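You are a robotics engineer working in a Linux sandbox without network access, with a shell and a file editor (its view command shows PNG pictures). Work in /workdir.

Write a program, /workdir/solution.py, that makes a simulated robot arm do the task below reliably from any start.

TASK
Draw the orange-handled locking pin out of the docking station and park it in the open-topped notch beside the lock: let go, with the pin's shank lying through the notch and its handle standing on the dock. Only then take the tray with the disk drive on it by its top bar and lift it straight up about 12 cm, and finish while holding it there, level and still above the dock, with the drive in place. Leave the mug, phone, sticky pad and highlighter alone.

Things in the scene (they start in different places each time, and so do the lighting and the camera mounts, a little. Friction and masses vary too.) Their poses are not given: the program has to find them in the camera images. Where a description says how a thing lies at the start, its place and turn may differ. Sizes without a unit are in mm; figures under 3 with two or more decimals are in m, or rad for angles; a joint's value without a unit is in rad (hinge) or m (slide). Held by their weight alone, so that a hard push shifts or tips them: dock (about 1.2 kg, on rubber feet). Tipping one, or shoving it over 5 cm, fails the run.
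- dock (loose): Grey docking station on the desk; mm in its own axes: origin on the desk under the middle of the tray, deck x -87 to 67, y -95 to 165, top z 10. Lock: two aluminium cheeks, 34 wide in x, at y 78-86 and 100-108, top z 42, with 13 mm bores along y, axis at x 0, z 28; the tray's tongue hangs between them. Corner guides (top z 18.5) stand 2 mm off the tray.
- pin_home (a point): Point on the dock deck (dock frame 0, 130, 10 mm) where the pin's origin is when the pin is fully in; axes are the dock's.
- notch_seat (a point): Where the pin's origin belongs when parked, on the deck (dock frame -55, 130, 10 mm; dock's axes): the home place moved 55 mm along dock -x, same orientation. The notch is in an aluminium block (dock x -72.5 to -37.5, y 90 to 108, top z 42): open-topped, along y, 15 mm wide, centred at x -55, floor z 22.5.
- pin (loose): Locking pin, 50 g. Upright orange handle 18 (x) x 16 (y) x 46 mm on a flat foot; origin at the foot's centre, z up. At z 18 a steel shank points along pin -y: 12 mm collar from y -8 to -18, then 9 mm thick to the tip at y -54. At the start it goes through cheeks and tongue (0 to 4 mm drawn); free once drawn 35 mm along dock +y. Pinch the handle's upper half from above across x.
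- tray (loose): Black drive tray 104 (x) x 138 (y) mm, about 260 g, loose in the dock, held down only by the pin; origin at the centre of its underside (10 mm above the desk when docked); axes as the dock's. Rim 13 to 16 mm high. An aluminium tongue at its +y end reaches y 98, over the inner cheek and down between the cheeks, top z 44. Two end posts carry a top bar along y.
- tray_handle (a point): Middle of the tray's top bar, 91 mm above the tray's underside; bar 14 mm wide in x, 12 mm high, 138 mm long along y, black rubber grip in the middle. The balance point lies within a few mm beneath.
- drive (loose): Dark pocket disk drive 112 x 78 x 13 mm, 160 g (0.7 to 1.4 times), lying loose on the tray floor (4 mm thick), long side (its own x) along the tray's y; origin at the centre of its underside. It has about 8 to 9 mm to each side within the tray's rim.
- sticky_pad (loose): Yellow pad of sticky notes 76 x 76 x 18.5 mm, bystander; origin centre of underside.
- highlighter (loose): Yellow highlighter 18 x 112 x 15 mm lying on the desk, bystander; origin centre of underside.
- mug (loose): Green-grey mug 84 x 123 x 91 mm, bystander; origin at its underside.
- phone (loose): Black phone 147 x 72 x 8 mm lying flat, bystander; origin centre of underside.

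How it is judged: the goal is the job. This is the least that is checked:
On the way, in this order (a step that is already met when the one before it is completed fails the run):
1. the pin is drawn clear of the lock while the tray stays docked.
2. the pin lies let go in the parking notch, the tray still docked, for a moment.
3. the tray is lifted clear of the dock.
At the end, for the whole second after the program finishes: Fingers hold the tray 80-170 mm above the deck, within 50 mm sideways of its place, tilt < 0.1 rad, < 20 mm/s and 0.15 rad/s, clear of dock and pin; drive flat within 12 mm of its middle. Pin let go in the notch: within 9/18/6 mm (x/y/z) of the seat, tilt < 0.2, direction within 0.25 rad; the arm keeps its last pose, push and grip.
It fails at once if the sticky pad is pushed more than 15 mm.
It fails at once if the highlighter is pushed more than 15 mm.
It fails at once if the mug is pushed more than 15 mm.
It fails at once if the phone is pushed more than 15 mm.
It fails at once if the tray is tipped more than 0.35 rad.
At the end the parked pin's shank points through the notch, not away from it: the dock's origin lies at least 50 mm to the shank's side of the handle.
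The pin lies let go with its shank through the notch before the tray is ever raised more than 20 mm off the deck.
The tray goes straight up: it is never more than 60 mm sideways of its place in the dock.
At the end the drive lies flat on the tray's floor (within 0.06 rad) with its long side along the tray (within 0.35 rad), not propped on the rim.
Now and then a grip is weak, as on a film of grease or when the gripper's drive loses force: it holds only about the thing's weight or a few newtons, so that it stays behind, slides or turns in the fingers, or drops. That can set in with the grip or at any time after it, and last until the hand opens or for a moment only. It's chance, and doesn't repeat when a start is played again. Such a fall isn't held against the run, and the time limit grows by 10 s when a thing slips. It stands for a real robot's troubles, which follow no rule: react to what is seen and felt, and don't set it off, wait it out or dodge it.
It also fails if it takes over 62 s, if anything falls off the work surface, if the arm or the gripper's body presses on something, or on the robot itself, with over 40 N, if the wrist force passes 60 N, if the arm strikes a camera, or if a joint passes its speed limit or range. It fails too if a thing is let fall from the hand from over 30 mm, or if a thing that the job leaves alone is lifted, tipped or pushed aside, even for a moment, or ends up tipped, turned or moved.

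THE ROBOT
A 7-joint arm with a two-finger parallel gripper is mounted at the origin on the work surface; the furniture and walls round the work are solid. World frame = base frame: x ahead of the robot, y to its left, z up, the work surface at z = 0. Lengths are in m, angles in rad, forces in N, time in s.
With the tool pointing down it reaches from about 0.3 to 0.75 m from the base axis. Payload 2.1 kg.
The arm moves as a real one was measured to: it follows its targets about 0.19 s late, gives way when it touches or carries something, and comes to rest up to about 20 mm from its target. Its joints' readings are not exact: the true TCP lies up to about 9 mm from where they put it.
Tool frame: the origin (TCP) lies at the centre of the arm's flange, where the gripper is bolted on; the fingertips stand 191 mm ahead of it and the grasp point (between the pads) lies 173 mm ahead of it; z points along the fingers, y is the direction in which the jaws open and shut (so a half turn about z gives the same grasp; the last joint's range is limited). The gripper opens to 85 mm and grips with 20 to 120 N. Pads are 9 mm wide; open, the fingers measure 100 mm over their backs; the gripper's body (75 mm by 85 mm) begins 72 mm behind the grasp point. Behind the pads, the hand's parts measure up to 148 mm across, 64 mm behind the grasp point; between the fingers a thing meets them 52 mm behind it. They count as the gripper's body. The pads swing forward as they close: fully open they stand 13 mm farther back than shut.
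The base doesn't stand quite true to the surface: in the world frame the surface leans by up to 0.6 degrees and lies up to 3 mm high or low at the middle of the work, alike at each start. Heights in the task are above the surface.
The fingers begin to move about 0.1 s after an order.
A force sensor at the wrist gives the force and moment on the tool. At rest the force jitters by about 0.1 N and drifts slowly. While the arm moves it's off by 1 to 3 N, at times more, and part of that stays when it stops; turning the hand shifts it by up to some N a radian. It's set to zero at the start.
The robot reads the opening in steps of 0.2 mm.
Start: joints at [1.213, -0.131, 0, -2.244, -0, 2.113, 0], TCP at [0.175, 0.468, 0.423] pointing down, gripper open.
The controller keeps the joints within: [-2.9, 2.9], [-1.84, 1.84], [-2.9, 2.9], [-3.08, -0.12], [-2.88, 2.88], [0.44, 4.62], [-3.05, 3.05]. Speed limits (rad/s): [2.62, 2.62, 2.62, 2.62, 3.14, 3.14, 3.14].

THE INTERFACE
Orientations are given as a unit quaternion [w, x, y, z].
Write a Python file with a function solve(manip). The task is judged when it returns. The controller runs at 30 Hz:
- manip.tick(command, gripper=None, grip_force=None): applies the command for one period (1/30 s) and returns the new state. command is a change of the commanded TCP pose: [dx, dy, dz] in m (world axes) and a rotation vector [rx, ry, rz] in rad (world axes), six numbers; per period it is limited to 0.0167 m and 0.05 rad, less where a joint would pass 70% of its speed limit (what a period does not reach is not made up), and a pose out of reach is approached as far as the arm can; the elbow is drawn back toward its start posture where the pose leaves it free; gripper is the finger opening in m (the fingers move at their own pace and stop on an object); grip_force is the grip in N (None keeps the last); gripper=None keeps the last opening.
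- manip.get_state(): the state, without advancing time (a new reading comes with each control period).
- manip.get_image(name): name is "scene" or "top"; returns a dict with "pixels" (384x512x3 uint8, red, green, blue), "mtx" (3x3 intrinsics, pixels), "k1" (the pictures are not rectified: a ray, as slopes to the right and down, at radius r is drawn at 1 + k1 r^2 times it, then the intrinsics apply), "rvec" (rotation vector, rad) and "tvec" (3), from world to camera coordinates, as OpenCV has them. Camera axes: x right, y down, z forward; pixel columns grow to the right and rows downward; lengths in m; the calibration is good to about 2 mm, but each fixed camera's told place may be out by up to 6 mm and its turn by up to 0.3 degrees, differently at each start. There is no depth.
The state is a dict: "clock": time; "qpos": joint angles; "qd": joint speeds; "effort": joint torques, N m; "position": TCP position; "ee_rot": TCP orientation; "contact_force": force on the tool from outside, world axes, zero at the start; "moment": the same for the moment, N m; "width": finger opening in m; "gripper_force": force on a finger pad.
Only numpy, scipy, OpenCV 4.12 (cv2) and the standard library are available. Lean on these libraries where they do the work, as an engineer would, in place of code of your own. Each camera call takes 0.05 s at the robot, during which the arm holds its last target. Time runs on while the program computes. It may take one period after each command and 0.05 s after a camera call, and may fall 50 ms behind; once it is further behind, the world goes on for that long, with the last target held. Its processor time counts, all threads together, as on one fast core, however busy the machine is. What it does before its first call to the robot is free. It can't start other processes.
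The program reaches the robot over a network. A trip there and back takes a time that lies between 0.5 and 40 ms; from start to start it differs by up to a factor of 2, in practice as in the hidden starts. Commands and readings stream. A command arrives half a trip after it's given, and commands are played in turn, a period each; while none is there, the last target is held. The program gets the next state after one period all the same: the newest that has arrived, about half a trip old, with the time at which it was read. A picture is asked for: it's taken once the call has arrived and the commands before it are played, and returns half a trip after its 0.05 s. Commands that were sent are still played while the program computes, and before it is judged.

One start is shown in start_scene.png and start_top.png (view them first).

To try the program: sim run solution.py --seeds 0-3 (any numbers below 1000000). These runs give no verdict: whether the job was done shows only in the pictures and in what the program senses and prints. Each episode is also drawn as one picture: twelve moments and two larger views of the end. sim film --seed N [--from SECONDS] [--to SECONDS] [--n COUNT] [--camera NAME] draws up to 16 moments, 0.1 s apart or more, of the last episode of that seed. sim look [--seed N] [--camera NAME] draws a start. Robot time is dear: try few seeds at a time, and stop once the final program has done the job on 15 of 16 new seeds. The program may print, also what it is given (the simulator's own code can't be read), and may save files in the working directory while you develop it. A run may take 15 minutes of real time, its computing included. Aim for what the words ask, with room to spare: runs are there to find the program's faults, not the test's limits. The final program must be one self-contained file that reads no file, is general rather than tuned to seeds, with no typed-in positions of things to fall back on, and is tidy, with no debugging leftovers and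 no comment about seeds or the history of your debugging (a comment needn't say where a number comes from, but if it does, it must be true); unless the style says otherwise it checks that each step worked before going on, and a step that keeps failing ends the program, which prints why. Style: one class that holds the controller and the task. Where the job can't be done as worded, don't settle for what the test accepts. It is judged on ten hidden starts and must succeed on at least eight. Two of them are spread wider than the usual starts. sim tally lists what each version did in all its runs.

View /workdir/start_scene.png

View /workdir/start_top.png

```bash
cd /workdir; ls -la; sim --help; sim run --help; sim look --help; sim film --help; nproc; python3 -c "import matplotlib; print(1)"
```

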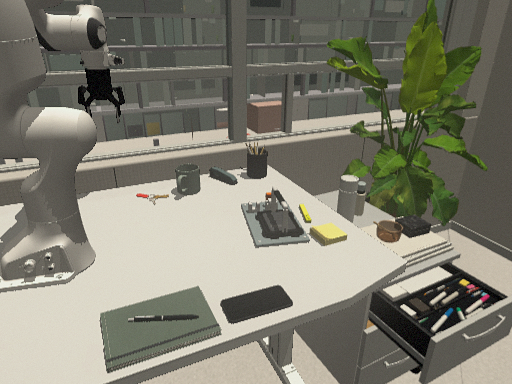

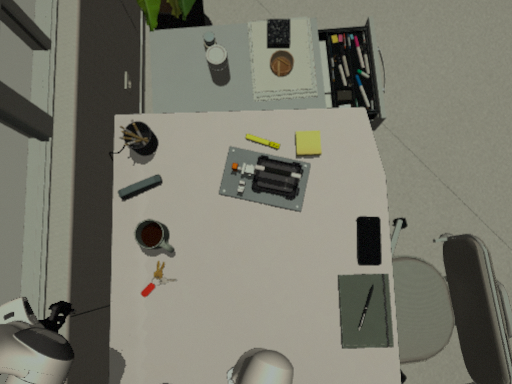

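```text
total 608
drwxr-xr-x  3 agent agent   4096 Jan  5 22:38 .
drwxr-xr-x 23 root  root    4096 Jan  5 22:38 ..
drwxr-xr-x  2 agent agent   4096 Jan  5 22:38 pics
-rw-r--r--  1 agent agent 343969 Jan  1  1970 start_scene.png
-rw-r--r--  1 agent agent 265785 Jan  1  1970 start_top.png
usage: sim [-h] {run,look,film,tally} ...

positional arguments:
  {run,look,film,tally}

options:
  -h, --help            show this help message and exit
usage: sim run [-h] [--seeds SEEDS] [--film] program

positional arguments:
  program

options:
  -h, --help     show this help message and exit
  --seeds SEEDS
  --film
usage: sim look [-h] [--seed SEED] [--camera CAMERA]

options:
  -h, --help       show this help message and exit
  --seed SEED
  --camera CAMERA
usage: sim film [-h] [--seed SEED] [--from START] [--to STOP] [--n N]
                [--camera CAMERA]

options:
  -h, --help       show this help message and exit
  --seed SEED
  --from START
  --to STOP
  --n N
  --camera CAMERA
4
Traceback (most recent call last):
  File "<string>", line 1, in <module>
    import matplotlib; print(1)
    ^^^^^^^^^^^^^^^^^
ModuleNotFoundError: No module named 'matplotlib'
```

```bash
cd /workdir; mkdir -p data; cat > grab.py <<'E'
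import numpy as np, pickle, time
def solve(manip):
    d={'s':manip.get_state()}
    for n in ('top','scene'):
        d[n]=[manip.get_image(n) for _ in range(3)]
        print({k:v for k,v in d[n][0].items() if k!='pixels'})
    print(d['s'])
    pickle.dump(d,open('/workdir/data/g_%d.pkl'%time.time_ns(),'wb'))
E
time sim run grab.py --seeds 0-3; ls data pics; sim look --seed 5; sim tally
```

```text
seed 0: ran (1.65 s)
  peaks (forces smoothed over 0.04 s; joint_speed as a share of its limit): {'wrist_N': 0.05, 'joint_speed': 0.0}
  printed:
    {'mtx': array([[449.34136   ,   0.        , 256.12044525],
           [  0.        , 449.34136   , 191.12500116],
           [  0.        ,   0.        ,   1.        ]]), 'k1': 0.003953036256451337, 'rvec': array([ 2.12896001, -2.12380813,  0.18923991]), 'tvec': array([0.01737005, 0.55515954, 1.30109293])}
    {'mtx': array([[369.63595947,   0.        , 254.5528725 ],
           [  0.        , 369.63595947, 193.82331909],
           [  0.        ,   0.        ,   1.        ]]), 'k1': 0.001679678682283617, 'rvec': array([ 1.94559878, -0.46020104,  0.2594702 ]), 'tvec': array([-0.47397294,  0.18007754,  0.97083889])}
    {'clock': 0.0, 'qpos': array([ 1.21296999e+00, -1.28393487e-01,  5.84731977e-05, -2.24485444e+00,
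           -2.07640229e-07,  2.11258920e+00,  5.78255376e-05]), 'qd': array([-7.59288373e-04, -8.10898683e-04, -8.80700938e-04, -4.14143406e-04,
            3.68409222e-04,  1.50709223e-03, -5.41115129e-05]), 'effort': array([ 3.67814309e-02, -2.70578786e+01, -7.15224784e-02,  2.34651100e+01,
            6.81827398e-01,  2.49019361e+00, -1.51875925e-02]), 'position': array([0.175091  , 0.46833849, 0.42082525]), 'ee_rot': array([ 0.00110666,  0.82165497,  0.5699819 , -0.00158838]), 'contact_force': array([0., 0., 0.]), 'moment': array([-0.00192328, -0.00124405, -0.00289292]), 'gripper_force': 0.0, 'width': 0.085466}
seed 1: ran (1.64 s)
  peaks (forces smoothed over 0.04 s; joint_speed as a share of its limit): {'wrist_N': 0.05, 'joint_speed': 0.0}
  printed:
    {'mtx': array([[449.34136   ,   0.        , 256.12044525],
           [  0.        , 449.34136   , 191.12500116],
           [  0.        ,   0.        ,   1.        ]]), 'k1': 0.003953036256451337, 'rvec': array([ 2.12054404, -2.16153982,  0.16746435]), 'tvec': array([0.01152825, 0.52197429, 1.30993593])}
    {'mtx': array([[369.63595947,   0.        , 254.5528725 ],
           [  0.        , 369.63595947, 193.82331909],
           [  0.        ,   0.        ,   1.        ]]), 'k1': 0.001679678682283617, 'rvec': array([ 1.95369187, -0.44663346,  0.28745171]), 'tvec': array([-0.49764734,  0.17850572,  0.94443412])}
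    {'clock': 0.0, 'qpos': array([ 1.21300701e+00, -1.28359558e-01,  6.84255435e-06, -2.24489129e+00,
            1.02506552e-05,  2.11268713e+00, -1.53513968e-05]), 'qd': array([-0.00063224, -0.00048823,  0.00077695,  0.0003375 ,  0.00047747,
            0.00084759,  0.00019481]), 'effort': array([ 3.74555001e-02, -2.70528629e+01, -6.91112413e-02,  2.34710807e+01,
            6.86295334e-01,  2.49211999e+00, -1.52661251e-02]), 'position': array([0.17509941, 0.46834046, 0.42079996]), 'ee_rot': array([ 0.00109246,  0.82163972,  0.57000393, -0.00158171]), 'contact_force': array([0., 0., 0.]), 'moment': array([ 0.00285476, -0.00653157,  0.00193243]), 'gripper_force': 0.0, 'width': 0.085466}
seed 2: ran (1.68 s)
  peaks (forces smoothed over 0.04 s; joint_speed as a share of its limit): {'wrist_N': 0.05, 'joint_speed': 0.0}
  printed:
    {'mtx': array([[449.34136   ,   0.        , 256.12044525],
           [  0.        , 449.34136   , 191.12500116],
           [  0.        ,   0.        ,   1.        ]]), 'k1': 0.003953036256451337, 'rvec': array([ 2.09334077, -2.15729634,  0.17626566]), 'tvec': array([0.02294739, 0.53917356, 1.32996408])}
    {'mtx': array([[369.63595947,   0.        , 254.5528725 ],
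           [  0.        , 369.63595947, 193.82331909],
           [  0.        ,   0.        ,   1.        ]]), 'k1': 0.001679678682283617, 'rvec': array([ 1.96361036, -0.43539506,  0.28793182]), 'tvec': array([-0.48400884,  0.16142965,  0.9739247 ])}
    {'clock': 0.0, 'qpos': array([ 1.21305684e+00, -1.28358291e-01,  3.06536873e-05, -2.24485790e+00,
           -3.00285288e-05,  2.11271683e+00,  9.32163422e-06]), 'qd': array([ 6.51173065e-04, -1.41570282e-04,  3.59547119e-04, -1.04756014e-03,
            3.70215966e-04,  4.04262436e-04, -7.37659550e-05]), 'effort': array([ 3.66909454e-02, -2.70574667e+01, -7.66076241e-02,  2.34650553e+01,
            6.83201507e-01,  2.49053402e+00, -2.06128813e-02]), 'position': array([0.17507043, 0.46836324, 0.42081725]), 'ee_rot': array([ 0.00109032,  0.82161992,  0.57003256, -0.00154556]), 'contact_force': array([0., 0., 0.]), 'moment': array([ 0.00071896,  0.00375087, -0.00204287]), 'gripper_force': 0.0, 'width': 0.085466}
seed 3: ran (1.65 s)
  peaks (forces smoothed over 0.04 s; joint_speed as a share of its limit): {'wrist_N': 0.05, 'joint_speed': 0.0}
  printed:
    {'mtx': array([[449.34136   ,   0.        , 256.12044525],
           [  0.        , 449.34136   , 191.12500116],
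           [  0.        ,   0.        ,   1.        ]]), 'k1': 0.003953036256451337, 'rvec': array([ 2.11920391, -2.14707893,  0.16491626]), 'tvec': array([0.01326862, 0.53664673, 1.32933885])}
    {'mtx': array([[369.63595947,   0.        , 254.5528725 ],
           [  0.        , 369.63595947, 193.82331909],
           [  0.        ,   0.        ,   1.        ]]), 'k1': 0.001679678682283617, 'rvec': array([ 1.96392935, -0.39920348,  0.29404629]), 'tvec': array([-0.48017048,  0.16584249,  0.9671858 ])}
    {'clock': 0.0, 'qpos': array([ 1.21302094e+00, -1.28364953e-01, -6.32379095e-06, -2.24486210e+00,
            6.00785078e-05,  2.11266762e+00,  2.09957637e-05]), 'qd': array([ 1.97646944e-04,  2.99070036e-05, -3.32598384e-04, -8.45265216e-04,
           -5.07232148e-05, -3.40569084e-04, -1.87070280e-04]), 'effort': array([ 4.17832036e-02, -2.70553248e+01, -7.39889745e-02,  2.34604747e+01,
            6.83071108e-01,  2.49344526e+00, -1.42193239e-02]), 'position': array([0.1750985 , 0.46834542, 0.42081434]), 'ee_rot': array([ 0.00106998,  0.82165719,  0.56997877, -0.00158813]), 'contact_force': array([0., 0., 0.]), 'moment': array([-0.00189997, -0.0026413 , -0.00403901]), 'gripper_force': 0.0, 'width': 0.085466}
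4 run
data:
g_1799188725519627724.pkl
g_1799188725639299812.pkl
g_1799188725737637509.pkl
g_1799188725819533711.pkl

pics:
picture: /workdir/pics/look_1.png
version 1, grab.py: 4 runs, on seeds 0-3; peak wrist force 0 N, highest fall 0 mm, largest shift of a thing to be left alone 0 mm
The program as it stands hasn't run.

real	0m7.609s
user	0m0.016s
sys	0m0.012s
```

```bash
cd /workdir; cat > v1.py <<'E'
import pickle,glob,cv2,numpy as np
rows=[]
for f in sorted(glob.glob('data/g_*')):
    d=pickle.load(open(f,'rb')); r=[]
    for n in('top','scene'):
        im=np.mean([i['pixels'] for i in d[n]],0).astype(np.uint8)
        print(n,np.std(d[n][0]['pixels'].astype(float)-d[n][1]['pixels']), -cv2.Rodrigues(d[n][0]['rvec'])[0].T@d[n][0]['tvec'])
        c=(265,178) if n=='top' else (275,215)
        r.append(cv2.resize(im[c[1]-60:c[1]+60,c[0]-80:c[0]+80,::-1],None,fx=6,fy=6,interpolation=cv2.INTER_CUBIC))
    rows.append(np.hstack(r))
cv2.imwrite('pics/a.png',np.vstack(rows[:2]));cv2.imwrite('pics/b.png',np.vstack(rows[2:]))
E
python3 v1.py
```

View /workdir/pics/a.png

View /workdir/pics/b.png

View /workdir/pics/look_1.png

```text
top 1.6367348401086255 [ 0.31491251 -0.00319317  1.39861627]
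scene 3.3148729247450173 [ 0.09557171 -0.93373812  0.55903037]
top 1.6148899053933023 [0.31367405 0.0155294  1.37938902]
scene 2.8956189953526055 [ 0.09072383 -0.9450599   0.54611115]
top 1.6523089686997694 [0.31346432 0.00485782 1.37485953]
scene 3.2542812735126763 [ 0.10688642 -0.9266866   0.54890821]
top 1.6373425313315981 [ 0.29964643 -0.0027884   1.40365359]
scene 3.279907397308044 [ 0.08603214 -0.94539609  0.5546874 ]
```

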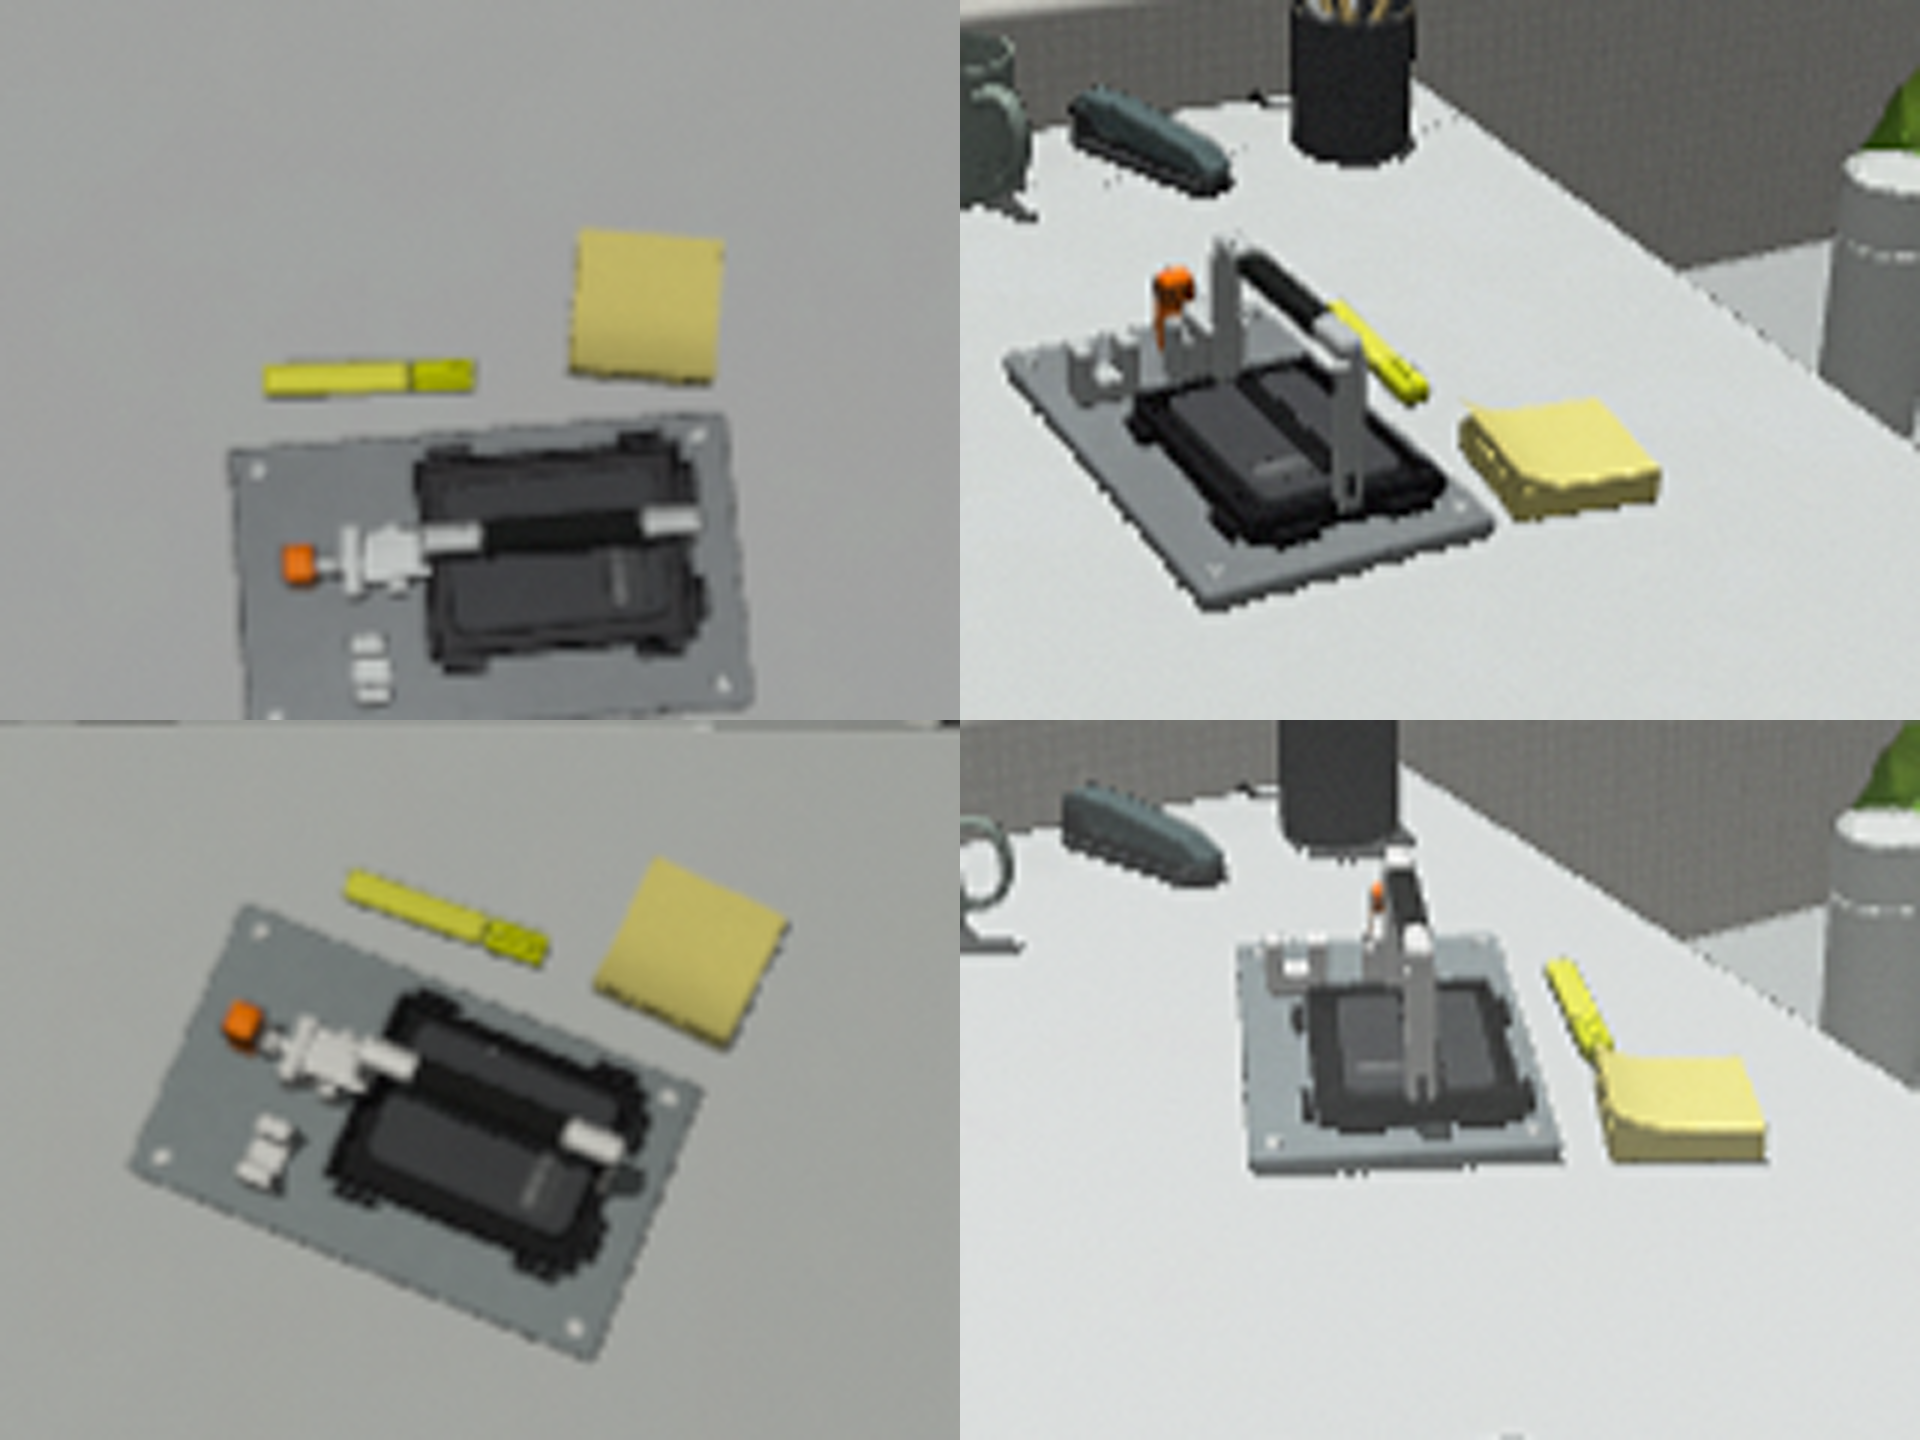

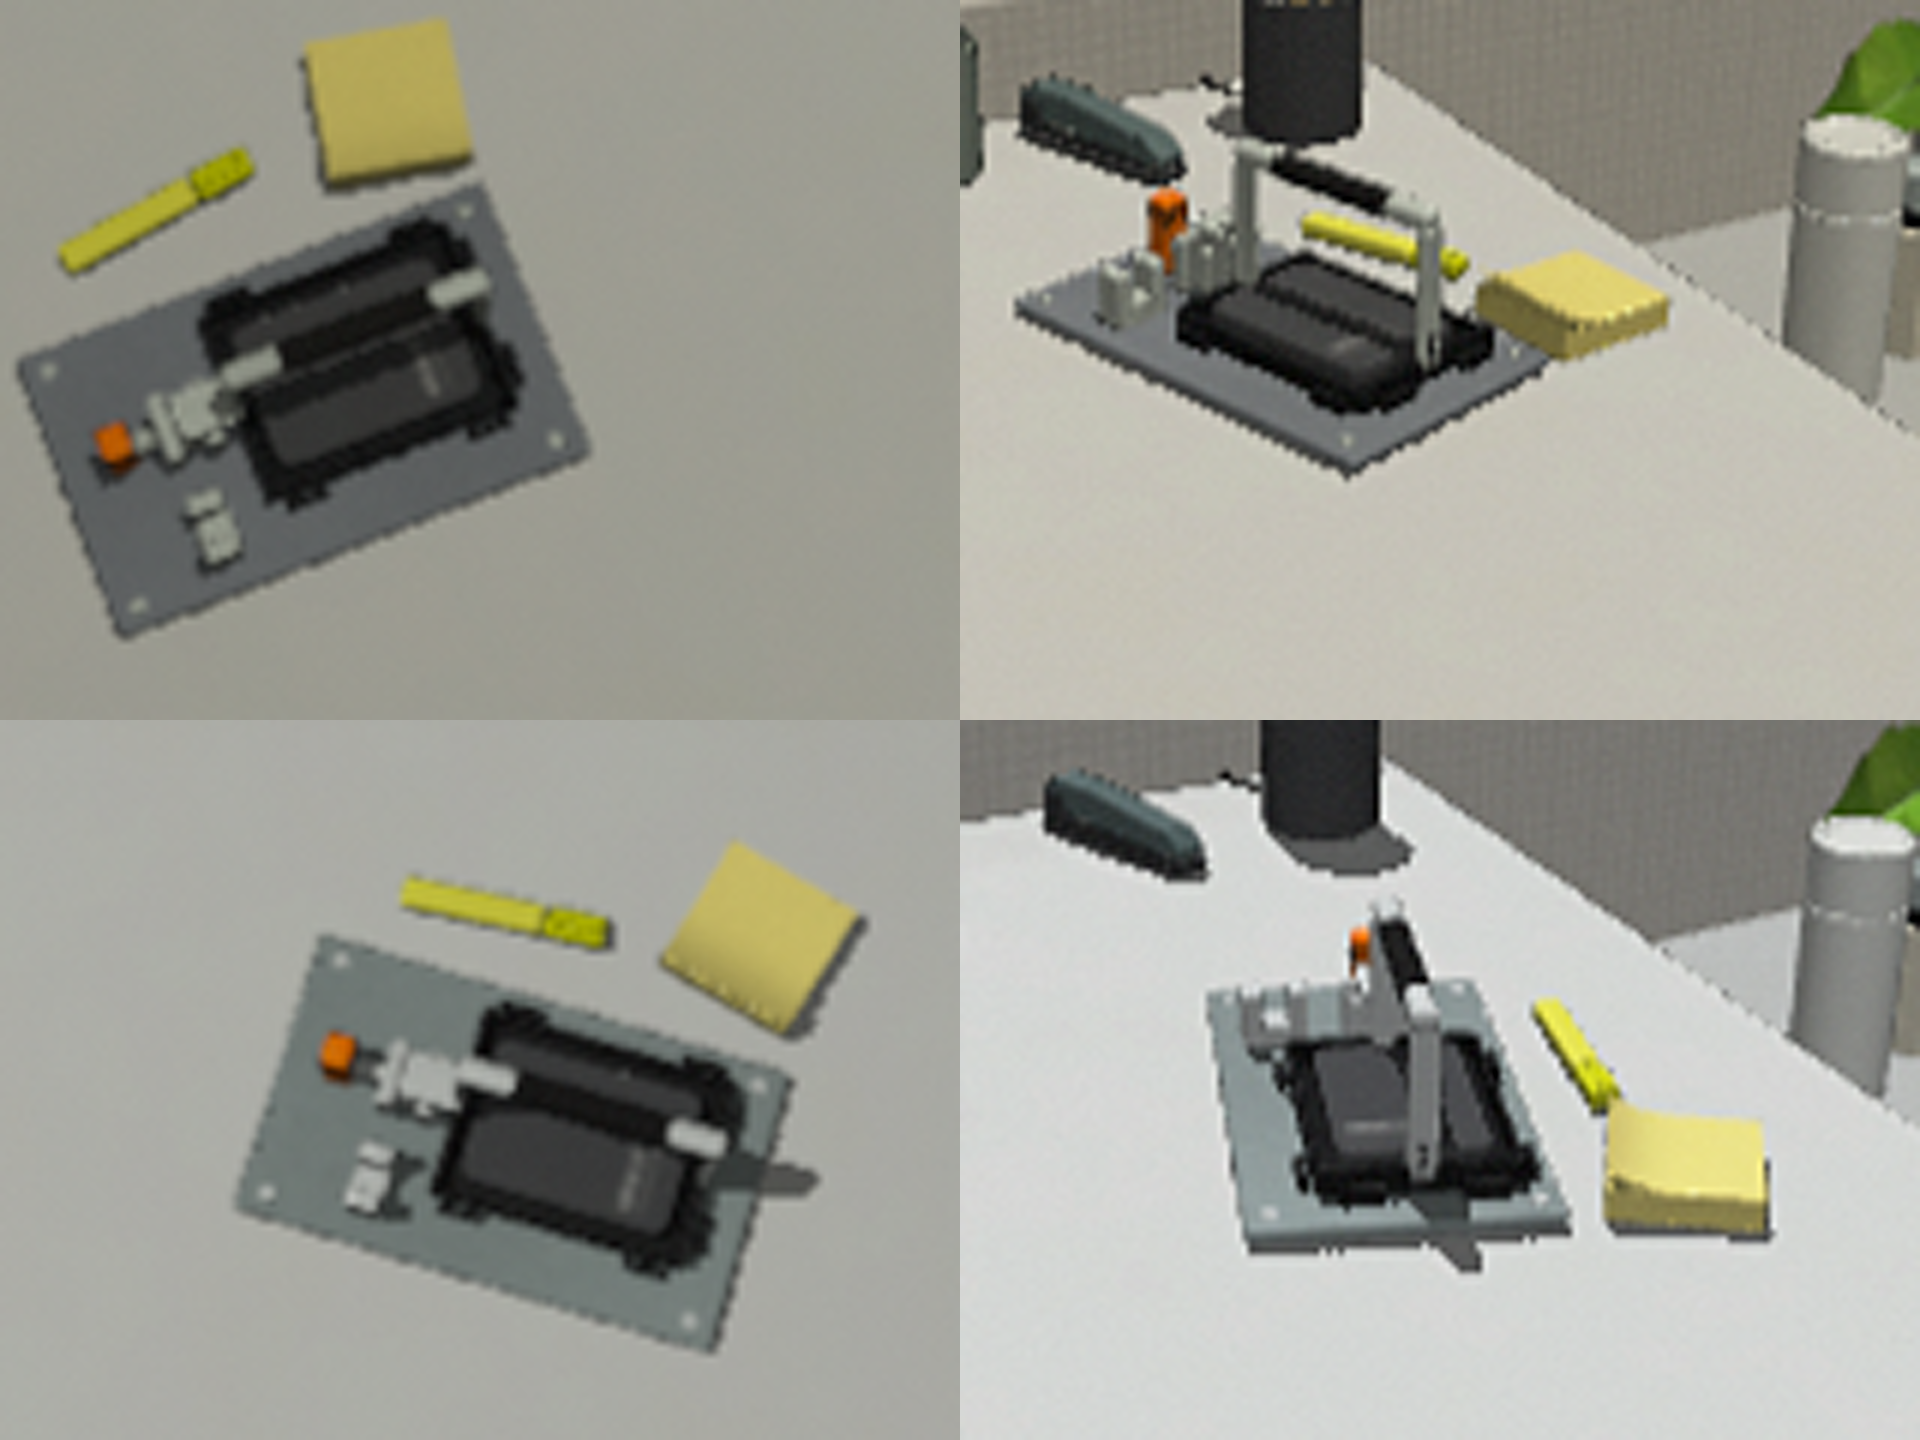

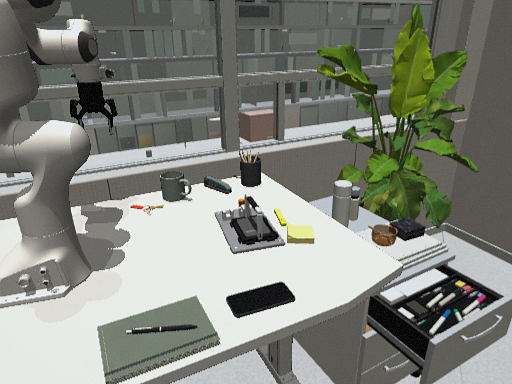

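```bash
cd /workdir; cat > per.py <<'E'
import pickle,glob,cv2,numpy as np,time
from scipy.optimize import least_squares
from scipy.spatial.transform import Rotation as Rot
def project(im,P):
    R=cv2.Rodrigues(im['rvec'])[0]; c=P@R.T+im['tvec']; s=c[...,:2]/c[...,2:]
    s=s*(1+im['k1']*(s**2).sum(-1,keepdims=True)); return s@im['mtx'][:2,:2].T+im['mtx'][:2,2]
def back(im,uv,z):
    s=cv2.undistortPoints(np.array([[uv]],float),im['mtx'],np.array([im['k1'],0,0,0]))[0,0]
    R=cv2.Rodrigues(im['rvec'])[0]; o=-R.T@im['tvec']; d=R.T@np.r_[s,1]; return o+d*(z-o[2])/d[2]
def W(p,P): return Rot.from_euler('z',p[2]).apply(P.reshape(-1,3)).reshape(P.shape)+[p[0],p[1],0]
def orange(im):
    h=cv2.cvtColor(im['pixels'],cv2.COLOR_RGB2HSV); m=cv2.inRange(h,(6,170,80),(19,255,255))
    n,l,s,c=cv2.connectedComponentsWithStats(m); return [(c[i],s[i,4]) for i in range(1,n) if s[i,4]>=6]
def samp(g,uv):
    return cv2.remap(g,uv.astype(np.float32),None,cv2.INTER_LINEAR)
def grid(x0,x1,y0,y1,z,n=5):
    return np.array([(x,y,z) for x in np.linspace(x0,x1,n) for y in np.linspace(y0,y1,n)])*1e-3
def coarse(im):
    g=cv2.cvtColor(im['pixels'],cv2.COLOR_RGB2GRAY).astype(np.float32)
    P=np.vstack([grid(-45,45,-60,60,25,6),grid(-12,12,80,105,42,4),grid(-68,-42,95,103,42,3),grid(28,58,85,150,10,4),grid(-80,-66,-75,70,10,4),grid(-75,-20,120,150,10,3)])
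    t=np.r_[[0]*36,[1]*25,[.55]*41]; t=t-t.mean(); t/=np.linalg.norm(t)
    best=[]
    for c,a in orange(im):
        h=back(im,c,.056); b=(-1,)
        for y in np.arange(-np.pi,np.pi,.03):
            p=np.array([h[0]+.132*np.sin(y),h[1]-.132*np.cos(y),y])
            v=samp(g,project(im,W(p,P))[None])[0]; v-=v.mean(); s=v@t/(np.linalg.norm(v)+1e-6)
            if s>b[0]: b=(s,p,a)
        best.append(b)
    print(best)
    return max(best,key=lambda b:b[0])[1]
if __name__=='__main__':
    out=[]
    for f in sorted(glob.glob('data/g_*')):
        d=pickle.load(open(f,'rb')); im=d['top'][0]; p=coarse(im)
        g=cv2.cvtColor(im['pixels'],cv2.COLOR_RGB2GRAY).astype(np.float32)
        S=np.array([(-77,-85,10),(57,-85,10),(57,155,10),(-77,155,10)])*1e-3
        uv=[]
        for q in project(im,W(p,S)):
            x,y=np.round(q).astype(int); dog=g-cv2.medianBlur(g,5)
            w=dog[y-2:y+3,x-2:x+3]; j,i=np.unravel_index(w.argmax(),w.shape); x+=i-2;y+=j-2
            w=np.clip(dog[y-1:y+2,x-1:x+2],0,None); uv.append((x+w.sum(0)@[-1,0,1]/w.sum(),y+w.sum(1)@[-1,0,1]/w.sum()))
        r=least_squares(lambda p:(project(im,W(p,S))-uv).ravel(),p); p=r.x; print(p,r.fun.round(2))
        X,Y=np.meshgrid(np.arange(-100,80,.25),np.arange(180,-110,-.25))
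        row=[]
        for z in (10,42,107):
            row.append(cv2.remap(im['pixels'],project(im,W(p,np.stack([X,Y,X*0+z],-1)*1e-3)).astype(np.float32),None,cv2.INTER_CUBIC))
        out.append(np.hstack(row))
    o=np.mean(out,0).astype(np.uint8)[...,::-1].copy()
    o[::80,::4]=(0,255,0);o[::4,::80]=(0,255,0)
    cv2.imwrite('pics/a.png',o)
E
python3 per.py
```

View /workdir/pics/a.png

```text
[(np.float64(0.9336574428300097), array([ 0.47882856, -0.05912838,  0.03840735]), np.int32(27))]
[ 0.48352445 -0.05787251  0.06257265] [ 1.52  0.33  1.25 -0.53 -1.49 -0.8  -1.29  0.88]
[(np.float64(0.9317247979409826), array([ 0.57527415, -0.00948208, -0.38159265]), np.int32(30))]
[ 0.57660503 -0.00975233 -0.39440673] [ 1.14  1.01  1.6   0.09 -1.16 -1.2  -1.61 -0.04]
[(np.float64(0.9073044104102621), array([0.56542709, 0.03309759, 0.33840735]), np.int32(29))]
[0.56859928 0.03606596 0.35491039] [ 2.09  0.02  1.1  -1.29 -1.69 -0.08 -1.49  1.2 ]
[(np.float64(0.9147199346461574), array([ 0.55077663, -0.07231009, -0.35159265]), np.int32(28))]
[ 0.55490843 -0.07365604 -0.32925905] [ 0.99  0.43  1.61  0.1  -1.   -0.88 -1.63  0.24]
```

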